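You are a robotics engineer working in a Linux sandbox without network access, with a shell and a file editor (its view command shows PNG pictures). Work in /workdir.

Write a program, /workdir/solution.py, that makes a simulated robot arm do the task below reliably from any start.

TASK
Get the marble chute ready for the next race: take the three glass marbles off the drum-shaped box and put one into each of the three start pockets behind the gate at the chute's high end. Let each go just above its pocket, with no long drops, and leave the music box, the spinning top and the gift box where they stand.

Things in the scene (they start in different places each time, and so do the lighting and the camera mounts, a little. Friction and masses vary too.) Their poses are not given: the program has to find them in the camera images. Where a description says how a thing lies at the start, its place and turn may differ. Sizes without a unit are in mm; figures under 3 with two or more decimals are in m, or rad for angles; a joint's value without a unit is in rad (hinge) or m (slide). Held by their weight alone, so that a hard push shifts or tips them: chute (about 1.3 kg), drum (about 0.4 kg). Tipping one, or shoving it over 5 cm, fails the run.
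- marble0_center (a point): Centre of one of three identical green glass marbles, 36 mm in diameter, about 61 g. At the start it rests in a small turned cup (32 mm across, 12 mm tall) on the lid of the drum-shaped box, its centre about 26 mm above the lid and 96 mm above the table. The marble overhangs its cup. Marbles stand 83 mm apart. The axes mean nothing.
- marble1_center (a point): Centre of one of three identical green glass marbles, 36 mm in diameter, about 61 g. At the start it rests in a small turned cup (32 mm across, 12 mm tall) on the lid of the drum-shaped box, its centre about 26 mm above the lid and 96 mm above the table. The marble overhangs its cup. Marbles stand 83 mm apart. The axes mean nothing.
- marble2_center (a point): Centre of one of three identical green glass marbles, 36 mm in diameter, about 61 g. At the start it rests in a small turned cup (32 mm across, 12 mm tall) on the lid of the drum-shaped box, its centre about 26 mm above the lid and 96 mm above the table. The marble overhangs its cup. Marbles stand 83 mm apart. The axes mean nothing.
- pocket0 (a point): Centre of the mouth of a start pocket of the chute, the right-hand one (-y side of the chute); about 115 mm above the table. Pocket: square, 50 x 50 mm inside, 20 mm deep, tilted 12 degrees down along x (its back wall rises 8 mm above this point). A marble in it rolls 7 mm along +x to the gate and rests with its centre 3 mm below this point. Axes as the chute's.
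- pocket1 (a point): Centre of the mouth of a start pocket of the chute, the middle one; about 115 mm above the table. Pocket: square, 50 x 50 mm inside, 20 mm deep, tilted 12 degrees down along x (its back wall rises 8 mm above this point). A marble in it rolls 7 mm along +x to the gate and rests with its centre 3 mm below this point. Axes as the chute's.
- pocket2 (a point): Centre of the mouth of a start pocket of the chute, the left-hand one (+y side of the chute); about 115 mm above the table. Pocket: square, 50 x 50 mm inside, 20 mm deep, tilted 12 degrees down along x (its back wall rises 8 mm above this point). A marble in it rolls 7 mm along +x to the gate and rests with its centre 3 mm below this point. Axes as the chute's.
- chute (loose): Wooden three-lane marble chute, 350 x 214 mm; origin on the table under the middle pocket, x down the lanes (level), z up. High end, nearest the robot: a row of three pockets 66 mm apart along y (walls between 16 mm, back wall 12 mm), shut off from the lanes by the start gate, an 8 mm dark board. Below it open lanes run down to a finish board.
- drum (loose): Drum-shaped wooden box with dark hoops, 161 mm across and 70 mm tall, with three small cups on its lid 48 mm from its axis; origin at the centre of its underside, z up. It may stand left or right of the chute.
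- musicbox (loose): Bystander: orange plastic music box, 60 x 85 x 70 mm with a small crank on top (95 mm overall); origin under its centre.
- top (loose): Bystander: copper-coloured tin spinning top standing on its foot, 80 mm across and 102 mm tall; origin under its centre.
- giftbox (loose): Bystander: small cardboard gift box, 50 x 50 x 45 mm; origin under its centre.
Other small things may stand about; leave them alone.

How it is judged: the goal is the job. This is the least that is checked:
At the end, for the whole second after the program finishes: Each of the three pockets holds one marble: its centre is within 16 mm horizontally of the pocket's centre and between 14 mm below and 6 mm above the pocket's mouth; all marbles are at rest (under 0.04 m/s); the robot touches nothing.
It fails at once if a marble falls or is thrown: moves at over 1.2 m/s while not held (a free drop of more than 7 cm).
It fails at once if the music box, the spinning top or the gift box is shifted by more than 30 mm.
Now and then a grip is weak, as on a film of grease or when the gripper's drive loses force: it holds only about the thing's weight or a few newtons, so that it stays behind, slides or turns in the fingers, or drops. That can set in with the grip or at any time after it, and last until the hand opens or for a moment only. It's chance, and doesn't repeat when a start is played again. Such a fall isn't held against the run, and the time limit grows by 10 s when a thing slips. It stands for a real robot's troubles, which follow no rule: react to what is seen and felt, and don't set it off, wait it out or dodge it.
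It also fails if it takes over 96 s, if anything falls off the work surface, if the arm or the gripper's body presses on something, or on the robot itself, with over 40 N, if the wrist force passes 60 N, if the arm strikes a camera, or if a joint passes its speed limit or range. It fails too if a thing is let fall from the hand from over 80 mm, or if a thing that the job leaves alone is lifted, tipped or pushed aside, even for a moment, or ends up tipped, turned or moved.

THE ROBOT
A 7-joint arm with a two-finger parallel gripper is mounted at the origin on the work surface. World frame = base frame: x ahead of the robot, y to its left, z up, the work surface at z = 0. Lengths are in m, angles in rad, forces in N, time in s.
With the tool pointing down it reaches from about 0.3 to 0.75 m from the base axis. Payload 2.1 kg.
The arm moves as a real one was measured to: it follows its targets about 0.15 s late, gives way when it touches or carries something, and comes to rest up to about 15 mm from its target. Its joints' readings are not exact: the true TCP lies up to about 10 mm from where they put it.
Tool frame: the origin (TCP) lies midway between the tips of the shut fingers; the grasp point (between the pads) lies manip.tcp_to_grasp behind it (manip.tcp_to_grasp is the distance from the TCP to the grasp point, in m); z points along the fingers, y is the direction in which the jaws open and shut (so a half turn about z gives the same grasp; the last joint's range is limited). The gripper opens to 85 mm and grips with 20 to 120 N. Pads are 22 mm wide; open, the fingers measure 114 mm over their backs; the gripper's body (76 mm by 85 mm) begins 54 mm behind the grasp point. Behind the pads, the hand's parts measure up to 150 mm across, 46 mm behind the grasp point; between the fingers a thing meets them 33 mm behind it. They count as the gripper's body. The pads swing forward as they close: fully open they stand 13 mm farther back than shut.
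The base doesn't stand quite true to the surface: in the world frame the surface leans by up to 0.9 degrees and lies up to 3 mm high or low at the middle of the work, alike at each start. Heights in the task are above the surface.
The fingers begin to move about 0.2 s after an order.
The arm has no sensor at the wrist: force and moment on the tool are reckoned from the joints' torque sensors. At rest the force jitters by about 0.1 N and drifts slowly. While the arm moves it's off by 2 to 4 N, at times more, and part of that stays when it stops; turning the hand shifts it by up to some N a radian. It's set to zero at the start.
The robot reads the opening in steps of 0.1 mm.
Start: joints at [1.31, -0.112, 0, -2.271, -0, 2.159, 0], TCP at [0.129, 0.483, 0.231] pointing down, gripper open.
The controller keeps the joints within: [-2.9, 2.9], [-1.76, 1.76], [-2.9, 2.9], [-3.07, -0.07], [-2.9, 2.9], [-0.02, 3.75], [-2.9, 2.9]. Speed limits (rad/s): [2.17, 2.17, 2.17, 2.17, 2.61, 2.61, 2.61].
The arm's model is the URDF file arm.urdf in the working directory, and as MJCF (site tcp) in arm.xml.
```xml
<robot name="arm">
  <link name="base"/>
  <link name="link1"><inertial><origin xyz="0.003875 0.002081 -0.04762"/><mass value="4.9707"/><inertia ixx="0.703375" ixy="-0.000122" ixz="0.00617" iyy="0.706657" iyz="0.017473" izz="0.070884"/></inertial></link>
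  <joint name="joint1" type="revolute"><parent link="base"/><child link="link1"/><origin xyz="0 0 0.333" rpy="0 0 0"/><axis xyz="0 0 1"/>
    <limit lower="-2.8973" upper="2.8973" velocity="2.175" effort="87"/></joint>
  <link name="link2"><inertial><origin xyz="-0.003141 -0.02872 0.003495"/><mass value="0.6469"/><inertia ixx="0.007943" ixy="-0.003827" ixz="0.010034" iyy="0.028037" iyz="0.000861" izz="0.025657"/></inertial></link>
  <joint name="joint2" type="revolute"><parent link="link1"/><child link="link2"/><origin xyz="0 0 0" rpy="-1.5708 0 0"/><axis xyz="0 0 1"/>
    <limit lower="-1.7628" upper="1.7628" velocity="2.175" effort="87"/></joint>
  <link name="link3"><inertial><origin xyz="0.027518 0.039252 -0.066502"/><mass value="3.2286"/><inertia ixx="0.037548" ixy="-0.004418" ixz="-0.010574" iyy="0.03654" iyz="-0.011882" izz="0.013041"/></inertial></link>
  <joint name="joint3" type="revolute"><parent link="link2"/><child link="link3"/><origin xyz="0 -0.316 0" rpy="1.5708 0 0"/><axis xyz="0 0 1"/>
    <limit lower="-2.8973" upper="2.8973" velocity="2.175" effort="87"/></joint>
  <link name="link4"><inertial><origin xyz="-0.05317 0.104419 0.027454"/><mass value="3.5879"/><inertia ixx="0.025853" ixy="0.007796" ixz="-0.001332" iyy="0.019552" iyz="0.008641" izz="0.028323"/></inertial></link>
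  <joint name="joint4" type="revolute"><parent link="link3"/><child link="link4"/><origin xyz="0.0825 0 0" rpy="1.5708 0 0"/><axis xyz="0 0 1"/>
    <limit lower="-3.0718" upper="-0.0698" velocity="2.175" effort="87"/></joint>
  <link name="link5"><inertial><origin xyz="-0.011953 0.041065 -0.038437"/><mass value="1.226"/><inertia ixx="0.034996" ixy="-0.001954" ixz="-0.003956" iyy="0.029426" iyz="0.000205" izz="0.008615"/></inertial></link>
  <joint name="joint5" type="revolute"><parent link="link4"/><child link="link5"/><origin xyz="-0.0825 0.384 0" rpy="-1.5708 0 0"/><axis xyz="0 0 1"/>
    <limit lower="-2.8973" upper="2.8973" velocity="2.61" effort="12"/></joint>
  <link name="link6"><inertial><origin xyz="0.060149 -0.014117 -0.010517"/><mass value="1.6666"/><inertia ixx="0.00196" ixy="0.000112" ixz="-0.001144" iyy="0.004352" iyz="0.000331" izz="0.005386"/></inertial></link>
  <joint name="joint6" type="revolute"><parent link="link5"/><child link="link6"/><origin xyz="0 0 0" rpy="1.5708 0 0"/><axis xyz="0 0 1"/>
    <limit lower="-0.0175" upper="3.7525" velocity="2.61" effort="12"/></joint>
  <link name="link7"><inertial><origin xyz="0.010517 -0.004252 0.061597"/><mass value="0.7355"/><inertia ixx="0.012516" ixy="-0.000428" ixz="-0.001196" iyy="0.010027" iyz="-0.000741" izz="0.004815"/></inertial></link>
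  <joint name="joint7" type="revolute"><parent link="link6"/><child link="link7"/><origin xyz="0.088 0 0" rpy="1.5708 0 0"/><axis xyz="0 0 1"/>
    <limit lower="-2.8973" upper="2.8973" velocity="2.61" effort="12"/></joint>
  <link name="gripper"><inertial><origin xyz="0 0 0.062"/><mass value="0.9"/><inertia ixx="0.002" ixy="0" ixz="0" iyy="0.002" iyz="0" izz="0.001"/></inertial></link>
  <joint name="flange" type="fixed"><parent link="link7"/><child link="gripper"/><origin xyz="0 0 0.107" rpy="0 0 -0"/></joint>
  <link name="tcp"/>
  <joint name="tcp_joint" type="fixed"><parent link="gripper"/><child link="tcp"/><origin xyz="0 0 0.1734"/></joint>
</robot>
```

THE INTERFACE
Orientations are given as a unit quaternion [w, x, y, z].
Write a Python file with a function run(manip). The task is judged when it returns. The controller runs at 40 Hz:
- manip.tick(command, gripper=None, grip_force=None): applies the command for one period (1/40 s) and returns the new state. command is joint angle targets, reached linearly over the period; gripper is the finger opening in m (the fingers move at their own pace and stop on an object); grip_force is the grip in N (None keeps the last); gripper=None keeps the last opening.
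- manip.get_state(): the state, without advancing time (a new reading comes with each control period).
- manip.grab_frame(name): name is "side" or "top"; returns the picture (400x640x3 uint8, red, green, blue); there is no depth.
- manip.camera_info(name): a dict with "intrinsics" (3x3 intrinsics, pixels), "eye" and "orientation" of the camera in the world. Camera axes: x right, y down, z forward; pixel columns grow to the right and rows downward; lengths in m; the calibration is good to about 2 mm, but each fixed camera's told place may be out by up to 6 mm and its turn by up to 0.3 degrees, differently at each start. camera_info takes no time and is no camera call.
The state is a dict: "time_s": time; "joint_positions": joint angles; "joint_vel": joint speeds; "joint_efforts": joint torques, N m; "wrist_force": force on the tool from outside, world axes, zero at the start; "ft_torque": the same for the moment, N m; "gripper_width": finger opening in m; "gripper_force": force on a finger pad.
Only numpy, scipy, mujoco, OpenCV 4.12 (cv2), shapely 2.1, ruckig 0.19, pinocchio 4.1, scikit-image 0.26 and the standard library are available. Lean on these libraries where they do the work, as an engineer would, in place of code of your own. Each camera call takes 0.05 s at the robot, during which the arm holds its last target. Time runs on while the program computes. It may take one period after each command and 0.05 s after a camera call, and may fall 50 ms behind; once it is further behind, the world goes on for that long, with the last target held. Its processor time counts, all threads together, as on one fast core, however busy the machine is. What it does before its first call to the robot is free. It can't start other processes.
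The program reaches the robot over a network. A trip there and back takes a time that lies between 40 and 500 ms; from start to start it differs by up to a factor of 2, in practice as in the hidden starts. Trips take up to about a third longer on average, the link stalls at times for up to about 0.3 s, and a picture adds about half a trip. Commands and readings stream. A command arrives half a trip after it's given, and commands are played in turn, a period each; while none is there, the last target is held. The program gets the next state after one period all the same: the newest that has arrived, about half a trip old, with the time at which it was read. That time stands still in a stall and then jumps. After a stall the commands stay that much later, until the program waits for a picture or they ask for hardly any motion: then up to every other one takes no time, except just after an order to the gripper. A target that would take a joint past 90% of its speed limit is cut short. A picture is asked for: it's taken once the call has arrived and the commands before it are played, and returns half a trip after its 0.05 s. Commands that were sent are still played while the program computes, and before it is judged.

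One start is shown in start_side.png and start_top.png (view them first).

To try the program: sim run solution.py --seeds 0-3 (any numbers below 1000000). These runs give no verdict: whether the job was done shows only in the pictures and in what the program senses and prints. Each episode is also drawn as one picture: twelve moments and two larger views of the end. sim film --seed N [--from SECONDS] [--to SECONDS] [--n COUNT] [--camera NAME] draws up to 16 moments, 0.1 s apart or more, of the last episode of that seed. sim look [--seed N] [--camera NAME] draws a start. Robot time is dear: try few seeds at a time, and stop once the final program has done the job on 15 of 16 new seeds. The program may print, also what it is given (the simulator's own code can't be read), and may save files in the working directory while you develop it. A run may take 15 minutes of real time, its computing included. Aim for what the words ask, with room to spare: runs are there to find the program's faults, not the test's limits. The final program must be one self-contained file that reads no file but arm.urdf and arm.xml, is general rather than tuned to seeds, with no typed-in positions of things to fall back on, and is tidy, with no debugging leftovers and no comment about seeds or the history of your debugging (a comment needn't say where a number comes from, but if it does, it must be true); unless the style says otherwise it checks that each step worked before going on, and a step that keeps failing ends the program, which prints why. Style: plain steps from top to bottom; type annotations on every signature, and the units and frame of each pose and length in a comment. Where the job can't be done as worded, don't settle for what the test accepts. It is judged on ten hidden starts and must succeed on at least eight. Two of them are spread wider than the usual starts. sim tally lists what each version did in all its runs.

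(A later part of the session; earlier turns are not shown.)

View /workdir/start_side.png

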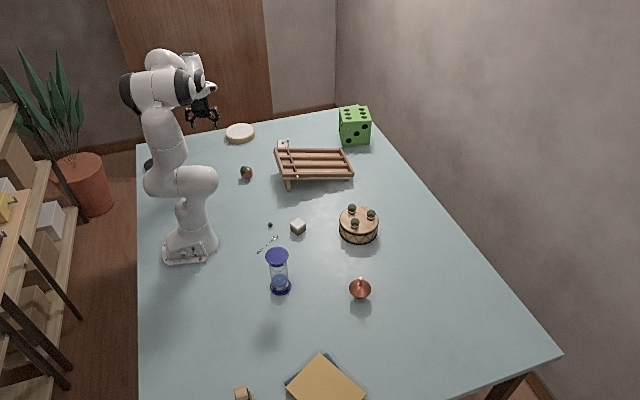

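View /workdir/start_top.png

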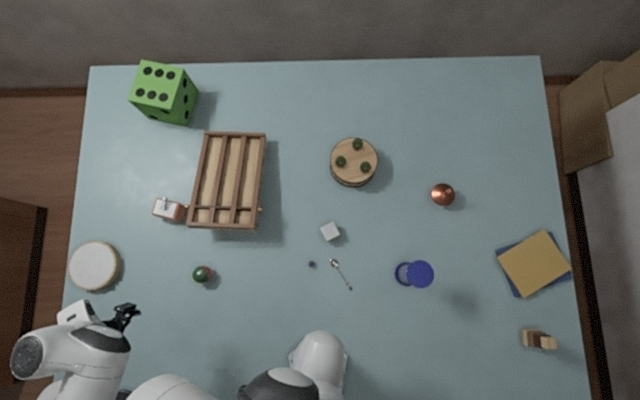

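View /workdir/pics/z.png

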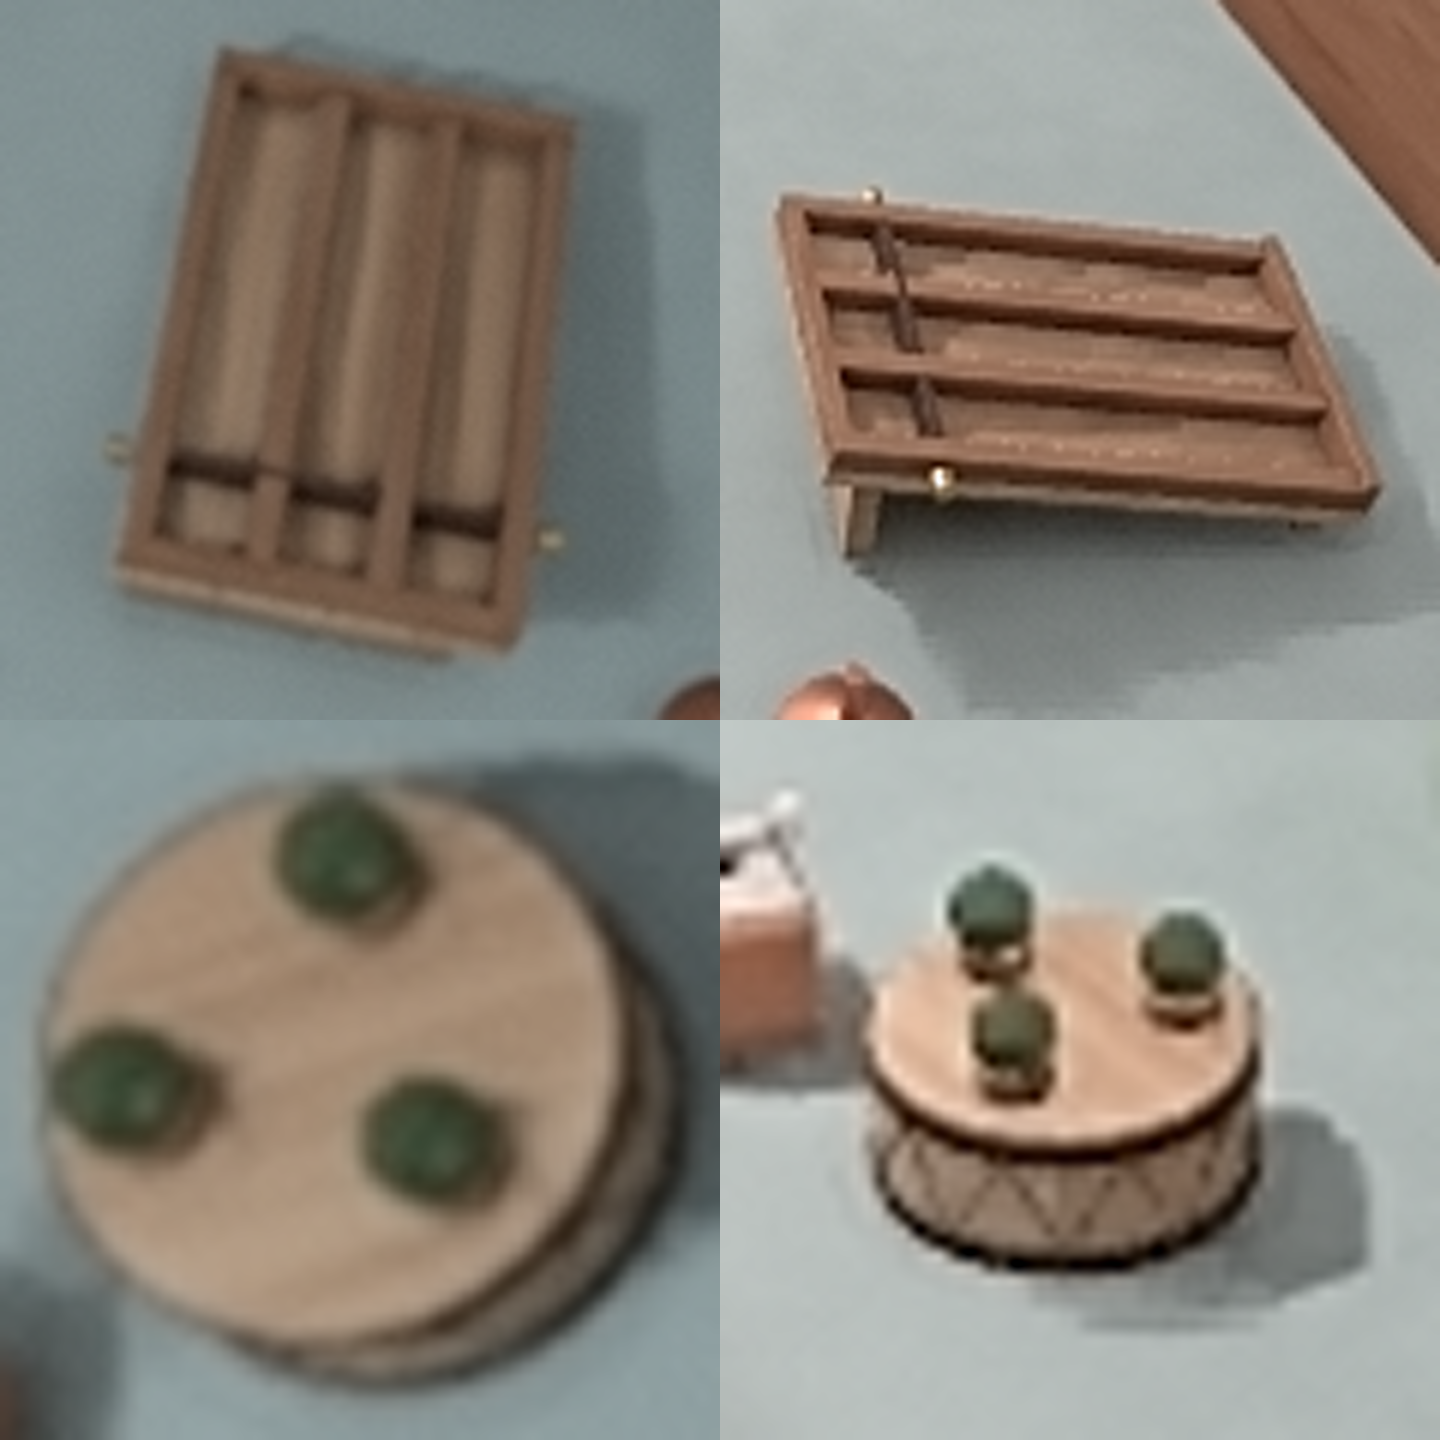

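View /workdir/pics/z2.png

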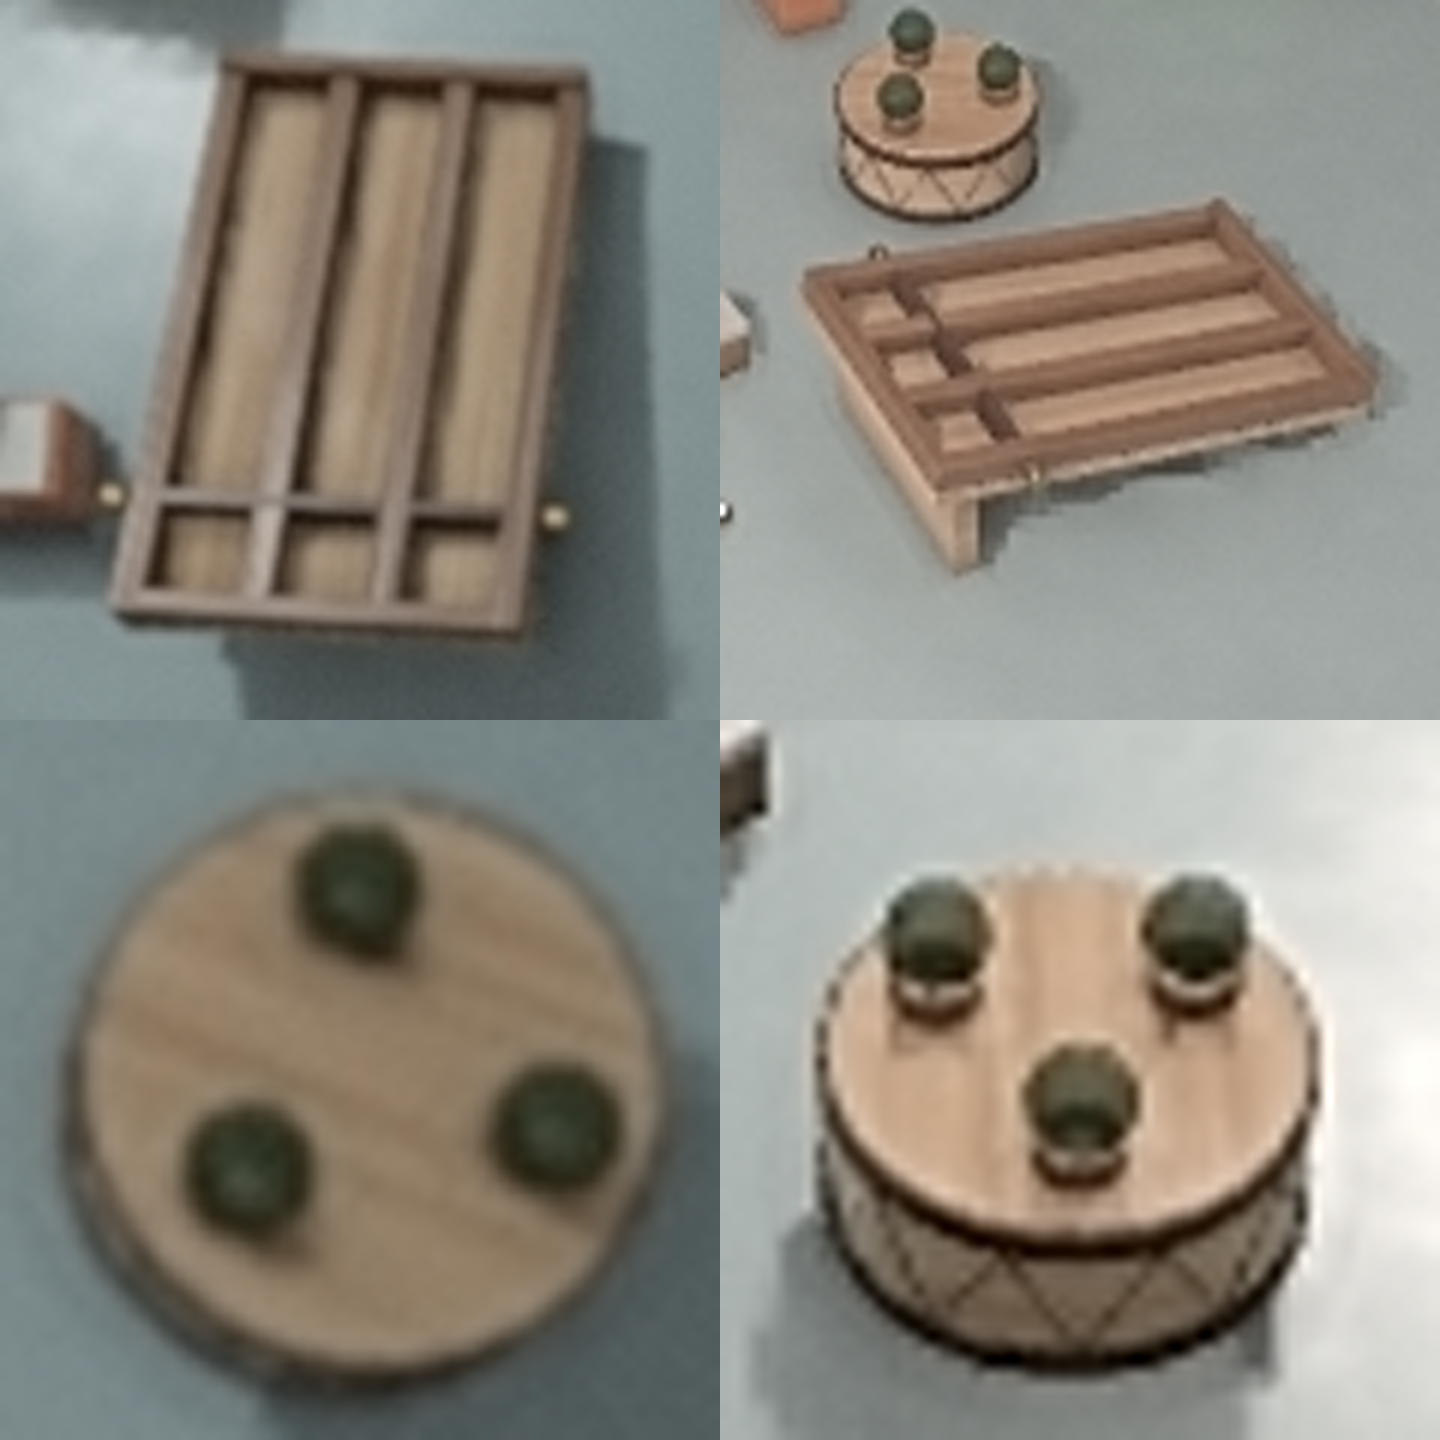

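```bash
cd /workdir; cat > dev/exp1.py <<'E'
import numpy as np, pickle, os, mujoco
from scipy.spatial.transform import Rotation as Ro, Slerp
M=mujoco.MjModel.from_xml_path('arm.xml');D=mujoco.MjData(M)
def fk(q):
    D.qpos[:]=q;mujoco.mj_kinematics(M,D);mujoco.mj_comPos(M,D)
    return D.site_xpos[0].copy(),D.site_xmat[0].reshape(3,3).copy()
def ik(p,R,q):
    q=q.copy();J=np.zeros((6,7))
    for _ in range(8):
        a,B=fk(q);e=np.r_[p-a,Ro.from_matrix(R@B.T).as_rotvec()]
        mujoco.mj_jacSite(M,D,J[:3],J[3:],0)
        Ji=J.T@np.linalg.inv(J@J.T+1e-5*np.eye(6));n=np.zeros(7);n[2]=-0.1*q[2]
        q+=Ji@(e-J@n)+n
    return q
def ori(yaw,tilt=0,az=0):
    return (Ro.from_rotvec(-tilt*np.array([-np.sin(az),np.cos(az),0]))*Ro.from_euler('z',yaw)*Ro.from_euler('x',np.pi)).as_matrix()
def run(manip):
    log=[];shots=[]
    q=manip.get_state()['joint_positions'].copy()
    info={n:manip.camera_info(n) for n in('top','side')}
    bg={n:manip.grab_frame(n) for n in info}
    def tick(q,g=None):
        s=manip.tick(q,g);log.append((q.copy(),s));return s
    def move(p,R,T,g=None):
        nonlocal q
        a,B=fk(q);sl=Slerp([0,1],Ro.from_matrix([B,R]));n=int(T*40)
        for i in range(1,n+1):
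            t=i/n;s=t**3*(10-15*t+6*t*t);q=ik(a+(p-a)*s,sl(s).as_matrix(),q);tick(q,g)
    def shot(tag):
        for _ in range(36):s=tick(q)
        e=fk(s['joint_positions'])[0]-fk(q)[0]
        print(tag,'err',np.round(e*1e3,1),np.round(s['joint_positions']-q,4),s['wrist_force'].round(1),s['gripper_width'])
        shots.append(dict(tag=tag,state=s,**{n:manip.grab_frame(n) for n in info}))
    a,B=fk(q);print(B.round(2))
    move(a+[0,0,.12],B,1,0.0)
    for p in([.5,.25,.2],[.5,-.25,.2]):
        p=np.array(p);az=np.arctan2(p[1],p[0])
        move(p+[0,0,.12],ori(az),2)
        for yaw,tilt,ta,g in[(az,0,az,0),(az,.6,az,0),(az,.6,az,.06),(az+1.2,.6,az,0),(az+1.2,0,az,.06),(az,.5,az-1.57,0),(az,.5,az+1.57,0)]:
            move(p,ori(yaw,tilt,ta),1.8,g);shot((p,round(yaw,2),tilt,round(ta,2),g))
        move(p+[0,0,.12],ori(az),1.5)
    k=int(abs(info['top']['eye'][0])*1e6)
    pickle.dump(dict(log=log,shots=shots,bg=bg,info=info),open(f'data/e1_{k}.pkl','wb'));print(k)
E
sim run dev/exp1.py --seeds 0
```

```text
seed 0: ran (56.73 s, 0.09 s of it while the program computed)
  peaks (forces smoothed over 0.04 s; joint_speed as a share of its limit): {'wrist_N': 1.53, 'joint_speed': 0.7}
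  printed:
    [[ 0.26  0.97 -0.  ]
     [ 0.97 -0.26 -0.  ]
     [-0.   -0.   -1.  ]]
    (array([0.5 , 0.25, 0.2 ]), np.float64(0.46), 0, np.float64(0.46), 0) err [-3.8 -3.2  0.7] [ 0.0181  0.0001 -0.0189  0.0073 -0.003  -0.0286 -0.0123] [ 2.8 -2.5 -0.5] 0.0
    (array([0.5 , 0.25, 0.2 ]), np.float64(0.46), 0.6, np.float64(0.46), 0) err [ 1.   0.4 -7.5] [ 0.0178  0.0198 -0.0189  0.0191 -0.003  -0.027  -0.0123] [ 1.5 -2.7  2.4] 0.0
    (array([0.5 , 0.25, 0.2 ]), np.float64(0.46), 0.6, np.float64(0.46), 0.06) err [ 1.   0.4 -7.5] [ 0.0178  0.0198 -0.0189  0.0191 -0.003  -0.027  -0.0123] [ 1.5 -2.8  2.4] 0.060032
    (array([0.5 , 0.25, 0.2 ]), np.float64(1.66), 0.6, np.float64(0.46), 0) err [ 0.8  1.1 -7.4] [ 0.0164  0.0198 -0.0158  0.0191 -0.0015 -0.0265  0.0188] [-1.4  1.5 -0.4] 0.0
    (array([0.5 , 0.25, 0.2 ]), np.float64(1.66), 0, np.float64(0.46), 0.06) err [-0.5 -0.2 -1. ] [ 0.0178 -0.0121 -0.0165 -0.0231 -0.0033  0.0288  0.0186] [-1.9 -0.2 -0.9] 0.060032
    (array([0.5 , 0.25, 0.2 ]), np.float64(0.46), 0.5, np.float64(-1.11), 0) err [-3.3  1.5 -3.2] [-0.0165 -0.0132  0.0091 -0.0214  0.0225  0.0297 -0.0196] [ 3.  -1.2 -1. ] 0.0
    (array([0.5 , 0.25, 0.2 ]), np.float64(0.46), 0.5, np.float64(2.03), 0) err [ 0.  -4.4 -3.1] [ 0.0194 -0.0132 -0.0138 -0.0209 -0.0218  0.0299  0.0219] [ 2.7 -2.7  1.3] 0.0
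    (array([ 0.5 , -0.25,  0.2 ]), np.float64(-0.46), 0, np.float64(-0.46), 0) err [-4.3  2.2  0.7] [ 0.0189  0.0003 -0.0182  0.0074 -0.001  -0.0285 -0.0121] [ 2.2 -7.1  0.5] 0.0
    (array([ 0.5 , -0.25,  0.2 ]), np.float64(-0.46), 0.6, np.float64(-0.46), 0) err [ 1.3  0.2 -7.5] [ 0.0186  0.0198 -0.0179  0.0191 -0.001  -0.0269 -0.0121] [ 2.7 -6.6  4. ] 0.0
    (array([ 0.5 , -0.25,  0.2 ]), np.float64(-0.46), 0.6, np.float64(-0.46), 0.06) err [ 1.3  0.2 -7.5] [ 0.0186  0.0198 -0.0179  0.0191 -0.001  -0.0269 -0.0121] [ 2.8 -6.5  4.1] 0.060032
    (array([ 0.5 , -0.25,  0.2 ]), np.float64(0.74), 0.6, np.float64(-0.46), 0) err [ 1.7  0.8 -7.4] [ 0.0172  0.0198 -0.015   0.0191 -0.0008 -0.0263  0.0192] [ 2.6 -1.5  0.8] 0.0
    (array([ 0.5 , -0.25,  0.2 ]), np.float64(0.74), 0, np.float64(-0.46), 0.06) err [ 0.1  1.1 -1.1] [ 0.0186 -0.0114 -0.0157 -0.0225 -0.0025  0.0287  0.0193] [ 1.  -0.1  0.1] 0.060032
    (array([ 0.5 , -0.25,  0.2 ]), np.float64(-0.46), 0.5, np.float64(-2.03), 0) err [-0.4  4.3 -3.3] [-0.015  -0.0126  0.0092 -0.0207  0.0223  0.0287 -0.0187] [ 2.8 -6.2 -0.2] 0.0
    (array([ 0.5 , -0.25,  0.2 ]), np.float64(-0.46), 0.5, np.float64(1.11), 0) err [-3.2 -2.  -3.1] [ 0.0208 -0.0136 -0.0136 -0.0215 -0.0222  0.0308  0.0228] [ 3.9 -7.5 -1.6] 0.0
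    254116
seed 0 drawn, picture: /workdir/pics/film_13_0.png
1 run
```

```bash
cd /workdir; cat > dev/v1.py <<'E'
import sys;sys.path.insert(0,'dev')
from exp1 import *
import cv2
d=pickle.load(open('data/e1_254116.pkl','rb'))
def proj(i,P):
    R=Ro.from_quat(i['orientation'],scalar_first=True).as_matrix();c=(P-i['eye'])@R;u=c@i['intrinsics'].T;return u[...,:2]/u[...,2:]
rows=[]
for h in(0,7):
  for n in('top','side'):
    r=[]
    for s in d['shots'][h:h+7]:
        p,R=fk(s['state']['joint_positions']);u=proj(d['info'][n],p);x,y=(u-[28,36 if n=='side' else 28]).astype(int)
        im=cv2.resize(s[n][y:y+56,x:x+56],None,fx=5,fy=5,interpolation=cv2.INTER_CUBIC)
        cv2.circle(im,tuple(((u-[x,y]+.5)*5).astype(int)),2,(255,0,0),-1);r.append(im)
    rows.append(np.hstack(r))
cv2.imwrite('pics/z.png',np.vstack(rows)[:,:,::-1])
E
python dev/v1.py
```

View /workdir/pics/z.png

View /workdir/pics/film_13_0.png

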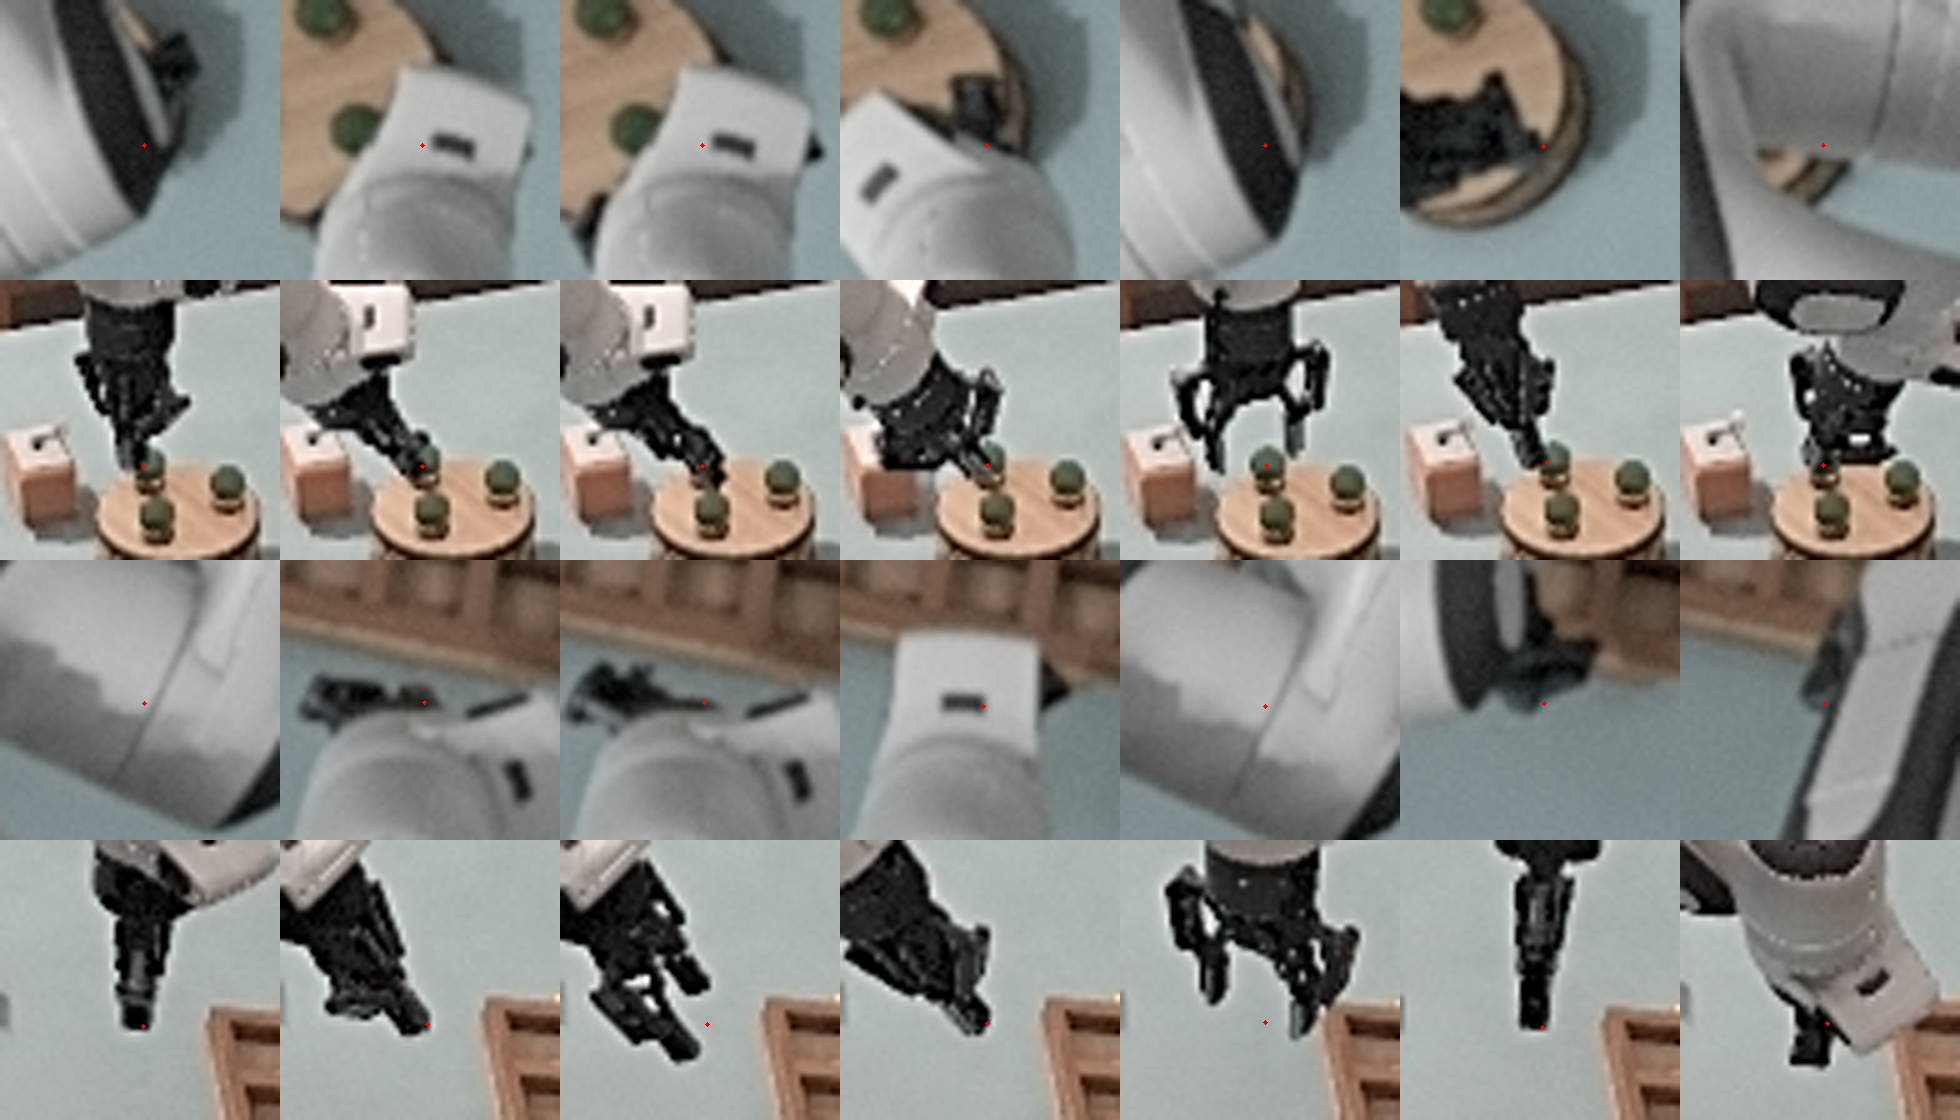

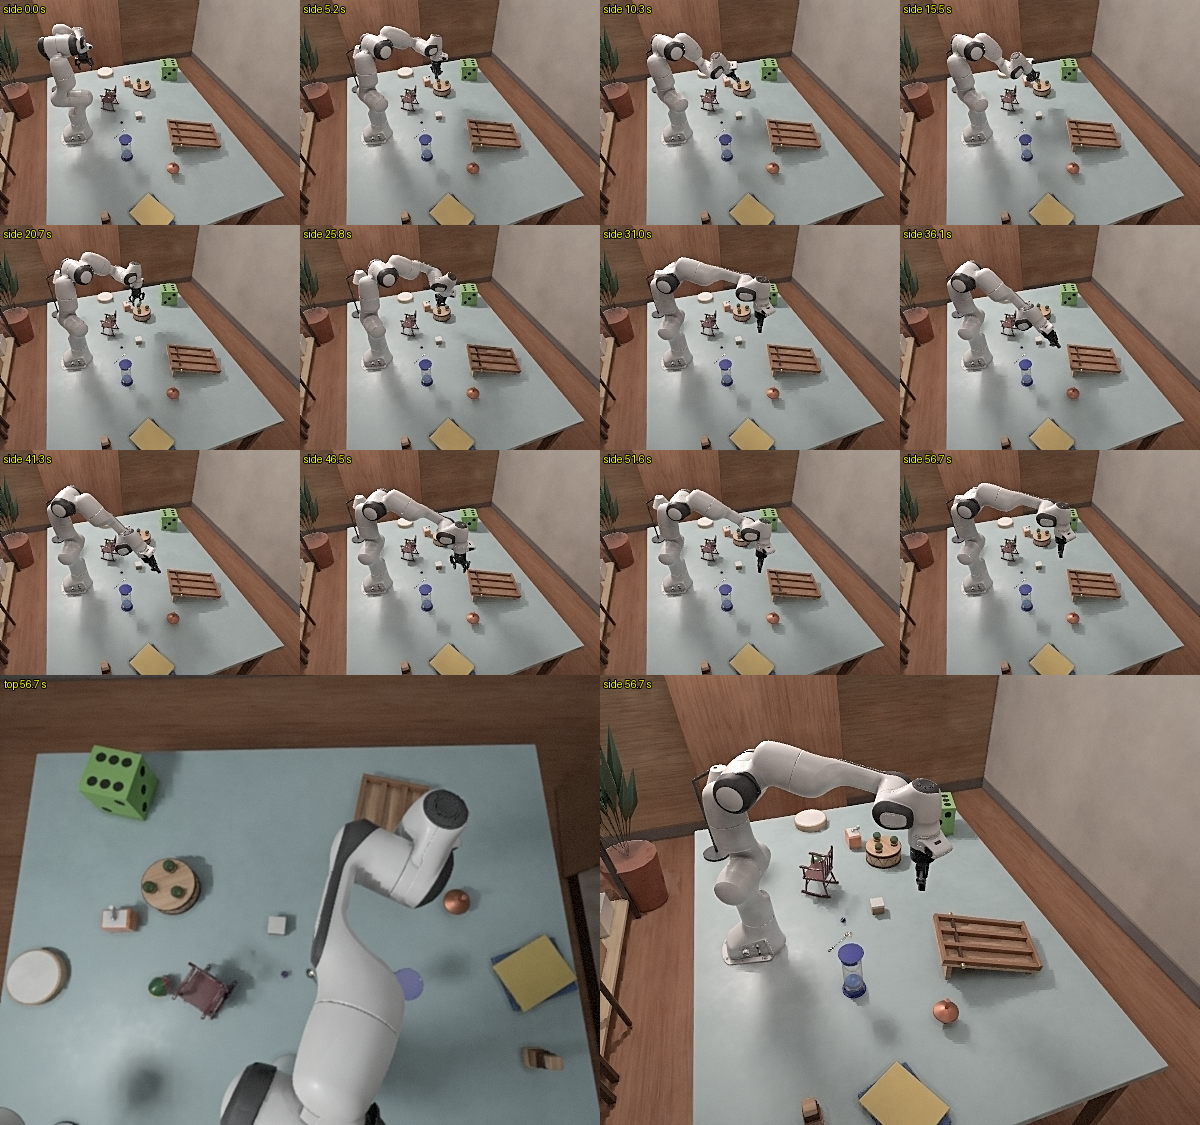

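```bash
cd /workdir; cat > dev/plot.py <<'E'
import cv2,numpy as np
def plot(panels,fn,W=1600,H=170):
    out=[]
    for name,t,ys in panels:
        im=np.full((H,W,3),255,np.uint8);ys=np.atleast_2d(ys);lo,hi=ys.min(),ys.max()+1e-9
        if lo<0<hi:cv2.line(im,(0,int(H-5-(0-lo)/(hi-lo)*(H-10))),(W,int(H-5-(0-lo)/(hi-lo)*(H-10))),(200,200,200))
        for s in range(int(t[0])+1,int(t[-1])+1):
            x=int((s-t[0])/(t[-1]-t[0])*(W-1));cv2.line(im,(x,0),(x,H),(235,235,235))
            if s%5==0:cv2.putText(im,str(s),(x,H-3),0,.4,(0,0,0))
        for y,c in zip(ys,[(0,0,255),(0,150,0),(255,0,0),(0,0,0)]):
            cv2.polylines(im,[np.c_[(t-t[0])/(t[-1]-t[0])*(W-1),H-5-(y-lo)/(hi-lo)*(H-10)].astype(np.int32)],False,c)
        cv2.putText(im,f'{name} [{lo:.4g},{hi:.4g}]',(5,14),0,.5,(0,0,0));im[-1]=0;out.append(im)
    cv2.imwrite(fn,np.vstack(out))
E
cat > dev/a1.py <<'E'
import sys;sys.path.insert(0,'dev')
import pickle,numpy as np
from plot import plot
d=pickle.load(open('data/e1_254116.pkl','rb'))
c=np.array([l[0] for l in d['log']]);q=np.array([l[1]['joint_positions'] for l in d['log']]);t=np.array([l[1]['time_s'] for l in d['log']]);v=np.array([l[1]['joint_vel'] for l in d['log']])
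print(np.round(np.diff(t)[:260],3))
for j in range(7):
    best=[]
    for k in range(2,14):
        m=np.abs(v[k:,j])>.03
        A=np.c_[np.sign(v[k:,j]),v[k:,j],np.ones(len(v)-k),np.gradient(v[k:,j])*40][m];b=(c[:-k,j]-q[k:,j])[m]
        x,*_=np.linalg.lstsq(A,b,rcond=None);best.append((np.std(A@x-b).round(4),k,x.round(4)))
    print(j,min(best,key=lambda b:b[0]))
n=np.arange(len(t))/40
plot([(f'j{j}',n[:-7],[(c[:-7,j]-q[7:,j]).clip(-.08,.08),v[7:,j].clip(-.4,.4)*.1]) for j in range(7)],'pics/z.png')
E
python dev/a1.py
```

View /workdir/pics/z.png

```text
[0.025 0.025 0.042 0.025 0.025 0.    0.05  0.017 0.008 0.025 0.025 0.017
 0.025 0.025 0.067 0.025 0.017 0.025 0.025 0.025 0.025 0.025 0.008 0.025
 0.025 0.017 0.025 0.025 0.042 0.025 0.017 0.017 0.025 0.025 0.05  0.025
 0.008 0.017 0.025 0.025 0.017 0.025 0.025 0.05  0.025 0.033 0.025 0.033
 0.025 0.025 0.    0.008 0.025 0.025 0.05  0.025 0.033 0.025 0.025 0.017
 0.025 0.025 0.033 0.025 0.017 0.    0.025 0.025 0.058 0.025 0.008 0.017
 0.025 0.025 0.033 0.025 0.033 0.025 0.025 0.025 0.025 0.025 0.008 0.008
 0.025 0.025 0.067 0.017 0.    0.025 0.025 0.05  0.025 0.017 0.    0.017
 0.025 0.025 0.067 0.033 0.025 0.025 0.    0.017 0.025 0.025 0.058 0.025
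 0.025 0.025 0.017 0.017 0.025 0.025 0.033 0.025 0.033 0.025 0.025 0.033
 0.025 0.017 0.008 0.025 0.025 0.033 0.025 0.025 0.025 0.025 0.033 0.025
 0.025 0.008 0.008 0.025 0.025 0.067 0.017 0.025 0.025 0.025 0.017 0.025
 0.025 0.042 0.025 0.017 0.025 0.025 0.017 0.025 0.025 0.033 0.025 0.025
 0.025 0.025 0.025 0.    0.025 0.025 0.025 0.05  0.025 0.025 0.025 0.025
 0.025 0.025 0.025 0.025 0.025 0.033 0.025 0.025 0.017 0.025 0.025 0.
 0.017 0.025 0.025 0.05  0.025 0.042 0.025 0.017 0.025 0.025 0.017 0.025
 0.025 0.017 0.025 0.025 0.025 0.025 0.025 0.017 0.017 0.025 0.025 0.05
 0.025 0.042 0.025 0.017 0.025 0.025 0.025 0.025 0.025 0.025 0.025 0.025
 0.025 0.025 0.025 0.025 0.025 0.025 0.025 0.025 0.025 0.025 0.025 0.65
 0.033 0.025 0.025 0.025 0.025 0.033 0.025 0.025 0.025 0.025 0.025 0.008
 0.017 0.025 0.033 0.025 0.025 0.025 0.025 0.025 0.033 0.025 0.025 0.025
 0.025 0.033 0.025 0.025 0.017 0.025 0.025 0.017]
0 (np.float64(0.0292), 11, array([ 0.0036,  0.2065, -0.0082,  0.0086]))
1 (np.float64(0.0178), 13, array([ 0.0118,  0.1382, -0.0038,  0.0114]))
2 (np.float64(0.0131), 13, array([-0.0068,  0.1775,  0.0131,  0.0292]))
3 (np.float64(0.0204), 13, array([ 0.0112,  0.1465, -0.0029,  0.0052]))
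4 (np.float64(0.0358), 13, array([0.0208, 0.1519, 0.0275, 0.0072]))
5 (np.float64(0.0244), 13, array([0.0275, 0.1141, 0.0044, 0.0037]))
6 (np.float64(0.0458), 11, array([ 0.0257,  0.1372, -0.0127,  0.0052]))
```

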